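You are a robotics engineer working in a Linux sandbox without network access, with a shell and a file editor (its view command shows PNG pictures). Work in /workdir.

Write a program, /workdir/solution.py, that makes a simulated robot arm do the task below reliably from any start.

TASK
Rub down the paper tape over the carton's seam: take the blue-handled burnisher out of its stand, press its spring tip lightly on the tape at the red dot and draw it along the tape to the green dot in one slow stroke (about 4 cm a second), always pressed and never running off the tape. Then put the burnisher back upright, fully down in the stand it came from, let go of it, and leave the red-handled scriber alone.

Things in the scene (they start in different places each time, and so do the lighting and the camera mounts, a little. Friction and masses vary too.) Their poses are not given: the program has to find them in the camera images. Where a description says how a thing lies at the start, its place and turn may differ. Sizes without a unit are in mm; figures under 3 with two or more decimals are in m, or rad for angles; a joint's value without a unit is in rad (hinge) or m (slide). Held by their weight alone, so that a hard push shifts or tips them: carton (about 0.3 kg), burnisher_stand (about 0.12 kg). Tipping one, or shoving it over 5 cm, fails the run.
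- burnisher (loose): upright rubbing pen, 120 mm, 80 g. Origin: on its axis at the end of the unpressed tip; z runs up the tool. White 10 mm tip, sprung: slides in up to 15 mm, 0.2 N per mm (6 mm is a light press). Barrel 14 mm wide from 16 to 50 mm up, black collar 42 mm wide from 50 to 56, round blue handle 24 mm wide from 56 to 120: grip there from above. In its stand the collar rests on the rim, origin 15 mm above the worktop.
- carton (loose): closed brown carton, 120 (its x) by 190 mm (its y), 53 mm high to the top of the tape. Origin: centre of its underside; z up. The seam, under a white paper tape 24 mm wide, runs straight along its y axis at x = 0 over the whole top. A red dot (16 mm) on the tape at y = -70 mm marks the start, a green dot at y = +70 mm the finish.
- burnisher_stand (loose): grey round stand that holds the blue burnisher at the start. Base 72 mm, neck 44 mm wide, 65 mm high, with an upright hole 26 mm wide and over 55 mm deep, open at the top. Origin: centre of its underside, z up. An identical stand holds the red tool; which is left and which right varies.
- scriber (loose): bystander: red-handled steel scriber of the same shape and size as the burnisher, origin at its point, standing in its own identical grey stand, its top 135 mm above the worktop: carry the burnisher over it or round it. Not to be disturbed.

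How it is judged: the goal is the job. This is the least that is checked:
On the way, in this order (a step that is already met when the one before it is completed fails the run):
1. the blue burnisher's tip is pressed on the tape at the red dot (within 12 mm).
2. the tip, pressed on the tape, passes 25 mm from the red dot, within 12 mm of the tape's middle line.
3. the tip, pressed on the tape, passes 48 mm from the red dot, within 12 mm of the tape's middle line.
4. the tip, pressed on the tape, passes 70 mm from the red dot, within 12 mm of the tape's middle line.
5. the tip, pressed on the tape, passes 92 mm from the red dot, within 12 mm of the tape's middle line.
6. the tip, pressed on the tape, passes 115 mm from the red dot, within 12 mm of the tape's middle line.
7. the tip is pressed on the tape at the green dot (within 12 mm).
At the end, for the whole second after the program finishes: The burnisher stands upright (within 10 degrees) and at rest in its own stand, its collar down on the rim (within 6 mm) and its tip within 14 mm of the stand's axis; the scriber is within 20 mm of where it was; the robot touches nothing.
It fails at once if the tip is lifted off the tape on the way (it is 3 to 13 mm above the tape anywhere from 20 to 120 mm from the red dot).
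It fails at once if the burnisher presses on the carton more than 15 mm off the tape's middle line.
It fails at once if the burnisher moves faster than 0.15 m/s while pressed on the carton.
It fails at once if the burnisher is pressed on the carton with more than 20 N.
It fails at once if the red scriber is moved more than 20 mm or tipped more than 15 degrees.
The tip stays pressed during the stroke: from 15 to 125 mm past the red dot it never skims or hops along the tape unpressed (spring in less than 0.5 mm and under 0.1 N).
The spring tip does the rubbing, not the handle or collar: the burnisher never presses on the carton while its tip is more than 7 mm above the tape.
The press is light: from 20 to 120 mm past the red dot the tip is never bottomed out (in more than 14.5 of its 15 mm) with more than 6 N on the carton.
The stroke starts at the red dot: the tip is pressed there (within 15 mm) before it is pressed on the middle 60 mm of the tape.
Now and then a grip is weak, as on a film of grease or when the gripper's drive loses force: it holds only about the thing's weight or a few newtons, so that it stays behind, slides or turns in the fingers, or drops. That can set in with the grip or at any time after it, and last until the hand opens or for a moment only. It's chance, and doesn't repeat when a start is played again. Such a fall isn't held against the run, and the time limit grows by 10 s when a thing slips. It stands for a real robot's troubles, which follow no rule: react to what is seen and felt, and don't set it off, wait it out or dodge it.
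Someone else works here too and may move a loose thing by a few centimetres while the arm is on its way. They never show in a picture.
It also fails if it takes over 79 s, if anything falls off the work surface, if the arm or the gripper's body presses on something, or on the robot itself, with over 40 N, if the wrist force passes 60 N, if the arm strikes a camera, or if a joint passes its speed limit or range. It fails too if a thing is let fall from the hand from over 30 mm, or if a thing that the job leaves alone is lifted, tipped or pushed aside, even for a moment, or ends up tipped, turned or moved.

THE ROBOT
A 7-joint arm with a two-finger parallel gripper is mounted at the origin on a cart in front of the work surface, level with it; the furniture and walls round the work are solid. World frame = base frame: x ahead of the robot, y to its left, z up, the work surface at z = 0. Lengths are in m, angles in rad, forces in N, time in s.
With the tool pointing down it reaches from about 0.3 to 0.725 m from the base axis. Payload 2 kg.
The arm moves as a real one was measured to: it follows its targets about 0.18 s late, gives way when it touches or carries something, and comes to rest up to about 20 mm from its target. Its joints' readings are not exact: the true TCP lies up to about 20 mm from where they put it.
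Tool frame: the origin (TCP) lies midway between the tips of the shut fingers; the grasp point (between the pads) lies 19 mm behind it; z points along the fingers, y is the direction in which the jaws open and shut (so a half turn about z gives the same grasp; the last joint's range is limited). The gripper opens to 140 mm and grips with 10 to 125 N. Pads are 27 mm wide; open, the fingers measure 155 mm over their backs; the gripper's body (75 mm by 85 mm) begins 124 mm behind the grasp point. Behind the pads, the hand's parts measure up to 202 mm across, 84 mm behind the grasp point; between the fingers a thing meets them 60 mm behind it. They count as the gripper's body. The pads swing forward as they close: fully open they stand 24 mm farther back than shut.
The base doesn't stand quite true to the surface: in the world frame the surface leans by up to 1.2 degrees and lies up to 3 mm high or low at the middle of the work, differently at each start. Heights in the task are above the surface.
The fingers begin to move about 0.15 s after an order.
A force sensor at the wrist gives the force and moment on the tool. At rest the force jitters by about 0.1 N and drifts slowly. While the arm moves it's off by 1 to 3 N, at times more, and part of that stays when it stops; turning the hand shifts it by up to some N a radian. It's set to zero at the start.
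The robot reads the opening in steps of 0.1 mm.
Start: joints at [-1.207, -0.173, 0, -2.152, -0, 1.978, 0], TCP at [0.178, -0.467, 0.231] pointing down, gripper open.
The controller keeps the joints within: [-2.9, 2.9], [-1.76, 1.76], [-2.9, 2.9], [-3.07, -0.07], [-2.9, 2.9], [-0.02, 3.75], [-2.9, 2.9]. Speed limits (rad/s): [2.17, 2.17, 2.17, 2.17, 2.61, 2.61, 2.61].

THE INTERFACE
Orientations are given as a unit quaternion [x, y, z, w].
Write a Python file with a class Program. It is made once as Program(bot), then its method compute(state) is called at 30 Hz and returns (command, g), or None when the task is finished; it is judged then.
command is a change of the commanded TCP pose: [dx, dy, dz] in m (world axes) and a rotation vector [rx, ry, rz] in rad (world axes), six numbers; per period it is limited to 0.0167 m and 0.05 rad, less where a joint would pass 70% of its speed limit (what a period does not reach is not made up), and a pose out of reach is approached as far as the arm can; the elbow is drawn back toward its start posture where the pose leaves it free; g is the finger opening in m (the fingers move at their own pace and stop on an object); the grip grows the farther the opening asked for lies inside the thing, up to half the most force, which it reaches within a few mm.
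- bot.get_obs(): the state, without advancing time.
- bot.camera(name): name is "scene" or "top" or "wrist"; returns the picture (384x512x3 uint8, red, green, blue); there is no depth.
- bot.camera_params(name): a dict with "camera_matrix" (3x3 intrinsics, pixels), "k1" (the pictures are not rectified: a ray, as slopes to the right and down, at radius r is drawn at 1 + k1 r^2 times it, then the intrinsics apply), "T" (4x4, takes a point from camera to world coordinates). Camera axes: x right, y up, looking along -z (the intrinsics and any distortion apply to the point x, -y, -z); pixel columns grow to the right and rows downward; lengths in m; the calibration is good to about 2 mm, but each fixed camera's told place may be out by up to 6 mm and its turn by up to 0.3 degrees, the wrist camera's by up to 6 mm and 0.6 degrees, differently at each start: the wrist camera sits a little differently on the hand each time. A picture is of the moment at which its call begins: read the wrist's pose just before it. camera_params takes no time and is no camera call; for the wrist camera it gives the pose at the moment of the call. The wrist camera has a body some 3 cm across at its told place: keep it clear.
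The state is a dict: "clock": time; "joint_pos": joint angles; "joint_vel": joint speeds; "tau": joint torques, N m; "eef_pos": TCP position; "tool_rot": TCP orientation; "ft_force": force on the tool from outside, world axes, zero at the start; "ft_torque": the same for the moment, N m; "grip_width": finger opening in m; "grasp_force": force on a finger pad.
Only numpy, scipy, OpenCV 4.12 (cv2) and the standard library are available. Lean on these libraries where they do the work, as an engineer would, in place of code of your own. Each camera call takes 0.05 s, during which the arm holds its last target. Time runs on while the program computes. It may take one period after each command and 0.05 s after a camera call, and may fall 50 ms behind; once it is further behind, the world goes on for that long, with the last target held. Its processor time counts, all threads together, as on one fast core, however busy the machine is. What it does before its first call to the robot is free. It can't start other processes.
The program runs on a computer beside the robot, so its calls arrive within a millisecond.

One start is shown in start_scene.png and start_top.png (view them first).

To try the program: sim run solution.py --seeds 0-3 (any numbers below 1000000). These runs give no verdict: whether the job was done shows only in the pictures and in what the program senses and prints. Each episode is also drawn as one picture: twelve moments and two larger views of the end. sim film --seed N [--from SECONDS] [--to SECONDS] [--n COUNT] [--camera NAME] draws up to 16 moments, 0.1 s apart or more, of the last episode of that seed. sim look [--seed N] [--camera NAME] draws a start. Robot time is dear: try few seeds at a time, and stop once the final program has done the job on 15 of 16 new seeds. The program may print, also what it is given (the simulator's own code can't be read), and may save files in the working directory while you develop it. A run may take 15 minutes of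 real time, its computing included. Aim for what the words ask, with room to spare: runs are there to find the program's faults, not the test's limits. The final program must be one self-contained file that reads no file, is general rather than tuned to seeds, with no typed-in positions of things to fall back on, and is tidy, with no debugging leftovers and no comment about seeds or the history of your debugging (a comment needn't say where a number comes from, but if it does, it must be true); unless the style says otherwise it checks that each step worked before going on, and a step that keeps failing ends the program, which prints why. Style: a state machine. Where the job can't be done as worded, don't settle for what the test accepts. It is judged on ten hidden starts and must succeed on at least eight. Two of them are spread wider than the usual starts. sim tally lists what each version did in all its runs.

View /workdir/start_scene.png

View /workdir/start_top.png

```bash
cd /workdir; ls -la; sim --help; nproc; python3 -V
```

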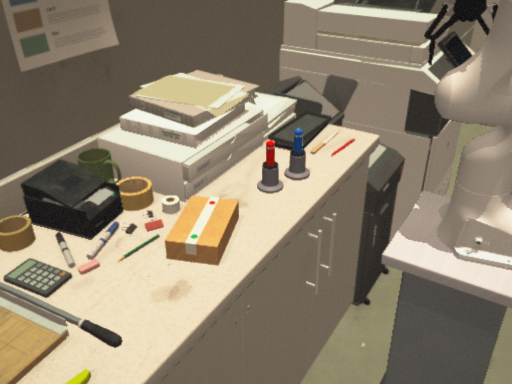

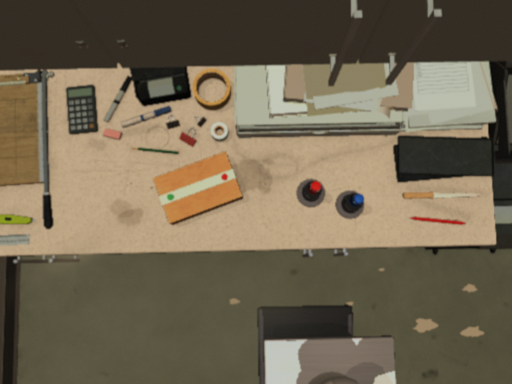

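```text
total 540
drwxr-xr-x  3 agent agent   4096 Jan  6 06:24 .
drwxr-xr-x 23 root  root    4096 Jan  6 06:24 ..
drwxr-xr-x  2 agent agent   4096 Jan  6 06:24 pics
-rw-r--r--  1 agent agent 312966 Jan  1  1970 start_scene.png
-rw-r--r--  1 agent agent 222984 Jan  1  1970 start_top.png
usage: sim [-h] {run,look,film,tally} ...

positional arguments:
  {run,look,film,tally}

options:
  -h, --help            show this help message and exit
4
Python 3.13.15
```

```bash
cd /workdir; for c in run look film tally; do sim $c --help; done; ls pics; sim look --seed 1; sim look --seed 1 --camera wrist; python3 -c "import cv2,scipy,numpy;print(cv2.__version__)"; pip list 2>/dev/null
```

```text
usage: sim run [-h] [--seeds SEEDS] [--film] program

positional arguments:
  program

options:
  -h, --help     show this help message and exit
  --seeds SEEDS
  --film
usage: sim look [-h] [--seed SEED] [--camera CAMERA]

options:
  -h, --help       show this help message and exit
  --seed SEED
  --camera CAMERA
usage: sim film [-h] [--seed SEED] [--from START] [--to STOP] [--n N]
                [--camera CAMERA]

options:
  -h, --help       show this help message and exit
  --seed SEED
  --from START
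  --to STOP
  --n N
  --camera CAMERA
usage: sim tally [-h] [program]

positional arguments:
  program

options:
  -h, --help  show this help message and exit
picture: /workdir/pics/look_1.png
picture: /workdir/pics/look_2.png
4.12.0
```

View /workdir/pics/look_1.png

View /workdir/pics/look_2.png

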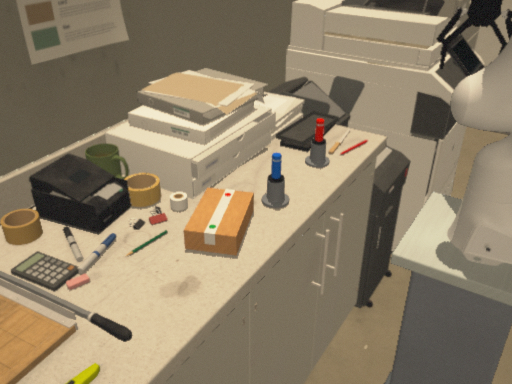

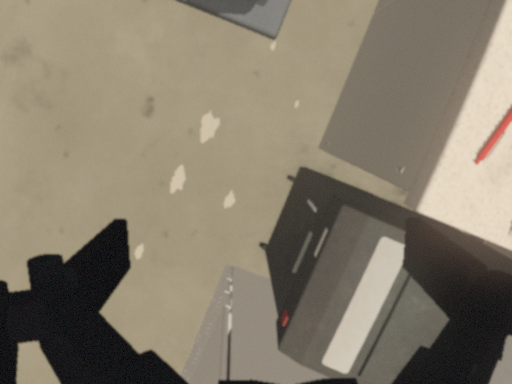

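```bash
cd /workdir; mkdir -p d; cat > probe.py <<'E'
import numpy as np, pickle, time, os
class Program:
    def __init__(s,bot): s.bot=bot
    def compute(s,st):
        d={'st':st}
        for c in ('scene','top','wrist'):
            d[c]=(s.bot.camera_params(c),s.bot.camera(c))
        pickle.dump(d,open(f'/workdir/d/start_{time.time_ns()}.pkl','wb'))
        np.set_printoptions(precision=4,suppress=True)
        print(st); 
        for c in ('scene','top','wrist'): print(c,d[c][0])
        return None
E
sim run probe.py --seeds 0-7 | head -150; ls d
```

```text
seed 0: ran (1.45 s)
  peaks (forces smoothed over 0.04 s; joint_speed as a share of its limit): {'wrist_N': 0.06, 'joint_speed': 0.0}
  printed:
    {'clock': 0.0, 'joint_pos': array([-1.207 , -0.1677,  0.    , -2.1511, -0.    ,  1.9785,  0.    ]), 'joint_vel': array([-0.0034, -0.0014, -0.0029, -0.0002,  0.0013,  0.005 ,  0.0006]), 'tau': array([ -0.1019, -26.1716,  -0.313 ,  24.3144,   0.6527,   2.6577,
            -0.027 ]), 'eef_pos': array([ 0.1778, -0.467 ,  0.2287]), 'tool_rot': array([ 0.8234, -0.5675, -0.002 , -0.0014]), 'ft_force': array([0., 0., 0.]), 'ft_torque': array([-0.0014, -0.0009, -0.0021]), 'grasp_force': 0.0, 'grip_width': 0.139932}
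    scene {'camera_matrix': array([[513.3881,   0.    , 248.4728],
           [  0.    , 513.3881, 193.237 ],
           [  0.    ,   0.    ,   1.    ]]), 'k1': 0.05922330792877962, 'T': array([[-0.8626,  0.2447, -0.4427, -0.0892],
           [-0.5051, -0.4635,  0.728 ,  1.0671],
           [-0.0271,  0.8516,  0.5235,  0.7095],
           [ 0.    ,  0.    ,  0.    ,  1.    ]])}
    top {'camera_matrix': array([[548.4242,   0.    , 264.7878],
           [  0.    , 548.4242, 194.9288],
           [  0.    ,   0.    ,   1.    ]]), 'k1': -0.007303391854534278, 'T': array([[ 0.0027,  0.9934, -0.1148,  0.3586],
           [-1.    ,  0.0016, -0.0094,  0.1573],
           [-0.0092,  0.1149,  0.9933,  1.3538],
           [ 0.    ,  0.    ,  0.    ,  1.    ]])}
    wrist {'camera_matrix': array([[416.5928,   0.    , 251.7023],
           [  0.    , 416.5928, 187.3715],
           [  0.    ,   0.    ,   1.    ]]), 'k1': -0.11238307877239545, 'T': array([[ 0.9346, -0.3485, -0.0708,  0.1429],
           [ 0.3556,  0.9154,  0.1888, -0.4079],
           [-0.001 , -0.2017,  0.9795,  0.4531],
           [ 0.    ,  0.    ,  0.    ,  1.    ]])}
seed 1: ran (1.45 s)
  peaks (forces smoothed over 0.04 s; joint_speed as a share of its limit): {'wrist_N': 0.07, 'joint_speed': 0.0}
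  printed:
    {'clock': 0.0, 'joint_pos': array([-1.207 , -0.1678, -0.    , -2.1511,  0.    ,  1.9785, -0.    ]), 'joint_vel': array([-0.0029, -0.0002,  0.004 ,  0.003 ,  0.0022,  0.0029,  0.0015]), 'tau': array([  0.4154, -26.325 ,   0.2893,  24.287 ,   0.6761,   2.6449,
            -0.0292]), 'eef_pos': array([ 0.1778, -0.467 ,  0.2287]), 'tool_rot': array([ 0.8233, -0.5675, -0.002 , -0.0014]), 'ft_force': array([0., 0., 0.]), 'ft_torque': array([ 0.0021, -0.0047,  0.0014]), 'grasp_force': 0.0, 'grip_width': 0.139932}
    scene {'camera_matrix': array([[513.3881,   0.    , 248.4728],
           [  0.    , 513.3881, 193.237 ],
           [  0.    ,   0.    ,   1.    ]]), 'k1': 0.05922330792877962, 'T': array([[-0.8418,  0.2906, -0.4548, -0.0616],
           [-0.5397, -0.4371,  0.7195,  1.0941],
           [ 0.0103,  0.8512,  0.5248,  0.7073],
           [ 0.    ,  0.    ,  0.    ,  1.    ]])}
    top {'camera_matrix': array([[548.4242,   0.    , 264.7878],
           [  0.    , 548.4242, 194.9288],
           [  0.    ,   0.    ,   1.    ]]), 'k1': -0.007303391854534278, 'T': array([[-0.0191,  0.9971, -0.0742,  0.3803],
           [-0.9998, -0.0186,  0.0077,  0.1632],
           [ 0.0063,  0.0743,  0.9972,  1.3485],
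           [ 0.    ,  0.    ,  0.    ,  1.    ]])}
    wrist {'camera_matrix': array([[416.5928,   0.    , 251.7023],
           [  0.    , 416.5928, 187.3715],
           [  0.    ,   0.    ,   1.    ]]), 'k1': -0.11238307877239545, 'T': array([[ 0.9346, -0.3485, -0.0708,  0.1429],
           [ 0.3556,  0.9154,  0.1888, -0.4079],
           [-0.001 , -0.2017,  0.9795,  0.4531],
           [ 0.    ,  0.    ,  0.    ,  1.    ]])}
seed 2: ran (1.45 s)
  peaks (forces smoothed over 0.04 s; joint_speed as a share of its limit): {'wrist_N': 0.05, 'joint_speed': 0.0}
  printed:
    {'clock': 0.0, 'joint_pos': array([-1.207 , -0.1677,  0.    , -2.1511, -0.    ,  1.9785,  0.    ]), 'joint_vel': array([ 0.0021,  0.001 ,  0.0025, -0.0031,  0.0016,  0.0013,  0.0006]), 'tau': array([ -0.2226, -26.1365,  -0.458 ,  24.3201,   0.6497,   2.6611,
            -0.0322]), 'eef_pos': array([ 0.1778, -0.467 ,  0.2287]), 'tool_rot': array([ 0.8234, -0.5675, -0.002 , -0.0014]), 'ft_force': array([0., 0., 0.]), 'ft_torque': array([ 0.0005,  0.0027, -0.0015]), 'grasp_force': 0.0, 'grip_width': 0.139932}
    scene {'camera_matrix': array([[513.3881,   0.    , 248.4728],
           [  0.    , 513.3881, 193.237 ],
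           [  0.    ,   0.    ,   1.    ]]), 'k1': 0.05922330792877962, 'T': array([[-0.8465,  0.2759, -0.4554, -0.0966],
           [-0.5324, -0.4516,  0.716 ,  1.0648],
           [-0.0082,  0.8485,  0.5291,  0.715 ],
           [ 0.    ,  0.    ,  0.    ,  1.    ]])}
    top {'camera_matrix': array([[548.4242,   0.    , 264.7878],
           [  0.    , 548.4242, 194.9288],
           [  0.    ,   0.    ,   1.    ]]), 'k1': -0.007303391854534278, 'T': array([[-0.0292,  0.9929, -0.1153,  0.3394],
           [-0.9994, -0.0314, -0.0166,  0.1351],
           [-0.0201,  0.1147,  0.9932,  1.3741],
           [ 0.    ,  0.    ,  0.    ,  1.    ]])}
    wrist {'camera_matrix': array([[416.5928,   0.    , 251.7023],
           [  0.    , 416.5928, 187.3715],
           [  0.    ,   0.    ,   1.    ]]), 'k1': -0.11238307877239545, 'T': array([[ 0.9346, -0.3485, -0.0708,  0.1429],
           [ 0.3556,  0.9154,  0.1888, -0.4079],
           [-0.001 , -0.2017,  0.9795,  0.4531],
           [ 0.    ,  0.    ,  0.    ,  1.    ]])}
seed 3: ran (1.45 s)
  peaks (forces smoothed over 0.04 s; joint_speed as a share of its limit): {'wrist_N': 0.05, 'joint_speed': 0.0}
  printed:
    {'clock': 0.0, 'joint_pos': array([-1.207 , -0.1678, -0.    , -2.1511,  0.    ,  1.9785,  0.    ]), 'joint_vel': array([ 0.0003,  0.0025, -0.0005, -0.0014,  0.0001, -0.003 ,  0.    ]), 'tau': array([ -0.5188, -26.5119,  -0.8103,  24.2333,   0.6328,   2.6314,
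            -0.0252]), 'eef_pos': array([ 0.1778, -0.467 ,  0.2287]), 'tool_rot': array([ 0.8233, -0.5675, -0.002 , -0.0014]), 'ft_force': array([0., 0., 0.]), 'ft_torque': array([-0.0014, -0.0019, -0.0029]), 'grasp_force': 0.0, 'grip_width': 0.139932}
    scene {'camera_matrix': array([[513.3881,   0.    , 248.4728],
           [  0.    , 513.3881, 193.237 ],
           [  0.    ,   0.    ,   1.    ]]), 'k1': 0.05922330792877962, 'T': array([[-0.8394,  0.2775, -0.4674, -0.0985],
           [-0.5436, -0.4284,  0.7218,  1.0823],
           [ 0.0001,  0.8599,  0.5104,  0.7005],
           [ 0.    ,  0.    ,  0.    ,  1.    ]])}
    top {'camera_matrix': array([[548.4242,   0.    , 264.7878],
           [  0.    , 548.4242, 194.9288],
           [  0.    ,   0.    ,   1.    ]]), 'k1': -0.007303391854534278, 'T': array([[-0.0123,  0.9929, -0.118 ,  0.3323],
           [-0.9999, -0.0134, -0.0083,  0.1459],
           [-0.0098,  0.1179,  0.993 ,  1.3649],
           [ 0.    ,  0.    ,  0.    ,  1.    ]])}
    wrist {'camera_matrix': array([[416.5928,   0.    , 251.7023],
           [  0.    , 416.5928, 187.3715],
           [  0.    ,   0.    ,   1.    ]]), 'k1': -0.11238307877239545, 'T': array([[ 0.9346, -0.3485, -0.0708,  0.1429],
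           [ 0.3556,  0.9154,  0.1888, -0.4079],
           [-0.001 , -0.2017,  0.9795,  0.4531],
           [ 0.    ,  0.    ,  0.    ,  1.    ]])}
seed 4: ran (1.45 s)
  peaks (forces smoothed over 0.04 s; joint_speed as a share of its limit): {'wrist_N': 0.07, 'joint_speed': 0.0}
  printed:
    {'clock': 0.0, 'joint_pos': array([-1.207 , -0.1678, -0.    , -2.1511,  0.    ,  1.9785, -0.    ]), 'joint_vel': array([-0.0009, -0.0015, -0.0016,  0.0013,  0.0015, -0.0005, -0.0001]), 'tau': array([  0.3256, -26.4488,   0.1747,  24.2595,   0.6654,   2.6406,
            -0.0356]), 'eef_pos': array([ 0.1778, -0.467 ,  0.2287]), 'tool_rot': array([ 0.8233, -0.5675, -0.002 , -0.0014]), 'ft_force': array([0., 0., 0.]), 'ft_torque': array([ 0.0054, -0.0039,  0.0058]), 'grasp_force': 0.0, 'grip_width': 0.139932}
    scene {'camera_matrix': array([[513.3881,   0.    , 248.4728],
           [  0.    , 513.3881, 193.237 ],
           [  0.    ,   0.    ,   1.    ]]), 'k1': 0.05922330792877962, 'T': array([[-0.8468,  0.2943, -0.4431, -0.0695],
           [-0.5315, -0.438 ,  0.725 ,  1.0997],
           [ 0.0193,  0.8495,  0.5273,  0.7271],
           [ 0.    ,  0.    ,  0.    ,  1.    ]])}
    top {'camera_matrix': array([[548.4242,   0.    , 264.7878],
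           [  0.    , 548.4242, 194.9288],
           [  0.    ,   0.    ,   1.    ]]), 'k1': -0.007303391854534278, 'T': array([[-0.0327,  0.9939, -0.1055,  0.3759],
           [-0.9994, -0.0316,  0.0124,  0.1647],
           [ 0.0089,  0.1058,  0.9943,  1.3476],
           [ 0.    ,  0.    ,  0.    ,  1.    ]])}
    wrist {'camera_matrix': array([[416.5928,   0.    , 251.7023],
           [  0.    , 416.5928, 187.3715],
           [  0.    ,   0.    ,   1.    ]]), 'k1': -0.11238307877239545, 'T': array([[ 0.9346, -0.3485, -0.0708,  0.1429],
           [ 0.3556,  0.9154,  0.1888, -0.4079],
           [-0.001 , -0.2017,  0.9795,  0.4531],
           [ 0.    ,  0.    ,  0.    ,  1.    ]])}
seed 5: ran (1.45 s)
  peaks (forces smoothed over 0.04 s; joint_speed as a share of its limit): {'wrist_N': 0.05, 'joint_speed': 0.0}
  printed:
    {'clock': 0.0, 'joint_pos': array([-1.207 , -0.1677,  0.    , -2.1511,  0.    ,  1.9785, -0.    ]), 'joint_vel': array([-0.0017, -0.0031,  0.0011, -0.0003,  0.0016, -0.0042, -0.002 ]), 'tau': array([ -0.161 , -26.0135,  -0.3838,  24.3382,   0.6501,   2.6707,
            -0.0245]), 'eef_pos': array([ 0.1778, -0.467 ,  0.2287]), 'tool_rot': array([ 0.8234, -0.5675, -0.002 , -0.0014]), 'ft_force': array([0., 0., 0.]), 'ft_torque': array([-0.0005,  0.0012,  0.002 ]), 'grasp_force': 0.0, 'grip_width': 0.139932}
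    scene {'camera_matrix': array([[513.3881,   0.    , 248.4728],
           [  0.    , 513.3881, 193.237 ],
           [  0.    ,   0.    ,   1.    ]]), 'k1': 0.05922330792877962, 'T': array([[-0.8422,  0.2591, -0.4728, -0.0823],
           [-0.5388, -0.4357,  0.721 ,  1.0905],
           [-0.0192,  0.862 ,  0.5066,  0.7132],
           [ 0.    ,  0.    ,  0.    ,  1.    ]])}
    top {'camera_matrix': array([[548.4242,   0.    , 264.7878],
           [  0.    , 548.4242, 194.9288],
           [  0.    ,   0.    ,   1.    ]]), 'k1': -0.007303391854534278, 'T': array([[-0.0198,  0.9923, -0.1226,  0.3351],
           [-0.9997, -0.0215, -0.013 ,  0.1365],
           [-0.0155,  0.1223,  0.9924,  1.3722],
           [ 0.    ,  0.    ,  0.    ,  1.    ]])}
    wrist {'camera_matrix': array([[416.5928,   0.    , 251.7023],
           [  0.    , 416.5928, 187.3715],
           [  0.    ,   0.    ,   1.    ]]), 'k1': -0.11238307877239545, 'T': array([[ 0.9346, -0.3485, -0.0708,  0.1429],
           [ 0.3556,  0.9154,  0.1888, -0.4079],
           [-0.001 , -0.2017,  0.9795,  0.4531],
           [ 0.    ,  0.    ,  0.    ,  1.    ]])}
seed 6: ran (1.45 s)
  peaks (forces smoothed over 0.04 s; joint_speed as a share of its limit): {'wrist_N': 0.06, 'joint_speed': 0.0}
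  printed:
    {'clock': 0.0, 'joint_pos': array([-1.207 , -0.1677, -0.    , -2.1511, -0.    ,  1.9785, -0.    ]), 'joint_vel': array([ 0.0003, -0.0018, -0.001 ,  0.0011,  0.001 , -0.0019,  0.    ]), 'tau': array([  0.3157, -26.2282,   0.1653,  24.3024,   0.6641,   2.6546,
            -0.0321]), 'eef_pos': array([ 0.1778, -0.467 ,  0.2287]), 'tool_rot': array([ 0.8233, -0.5675, -0.002 , -0.0014]), 'ft_force': array([0., 0., 0.]), 'ft_torque': array([0.0024, 0.0009, 0.0011]), 'grasp_force': 0.0, 'grip_width': 0.139932}
    scene {'camera_matrix': array([[513.3881,   0.    , 248.4728],
           [  0.    , 513.3881, 193.237 ],
           [  0.    ,   0.    ,   1.    ]]), 'k1': 0.05922330792877962, 'T': array([[-0.8554,  0.2635, -0.4458, -0.0613],
           [-0.5178, -0.4508,  0.7271,  1.1003],
           [-0.0094,  0.8529,  0.5221,  0.7355],
           [ 0.    ,  0.    ,  0.    ,  1.    ]])}
    top {'camera_matrix': array([[548.4242,   0.    , 264.7878],
start_1799216731548020624.pkl
start_1799216732380671789.pkl
start_1799216732532504442.pkl
start_1799216732578409948.pkl
start_1799216738567927329.pkl
start_1799216738627950000.pkl
start_1799216739207424051.pkl
start_1799216739915211260.pkl
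```

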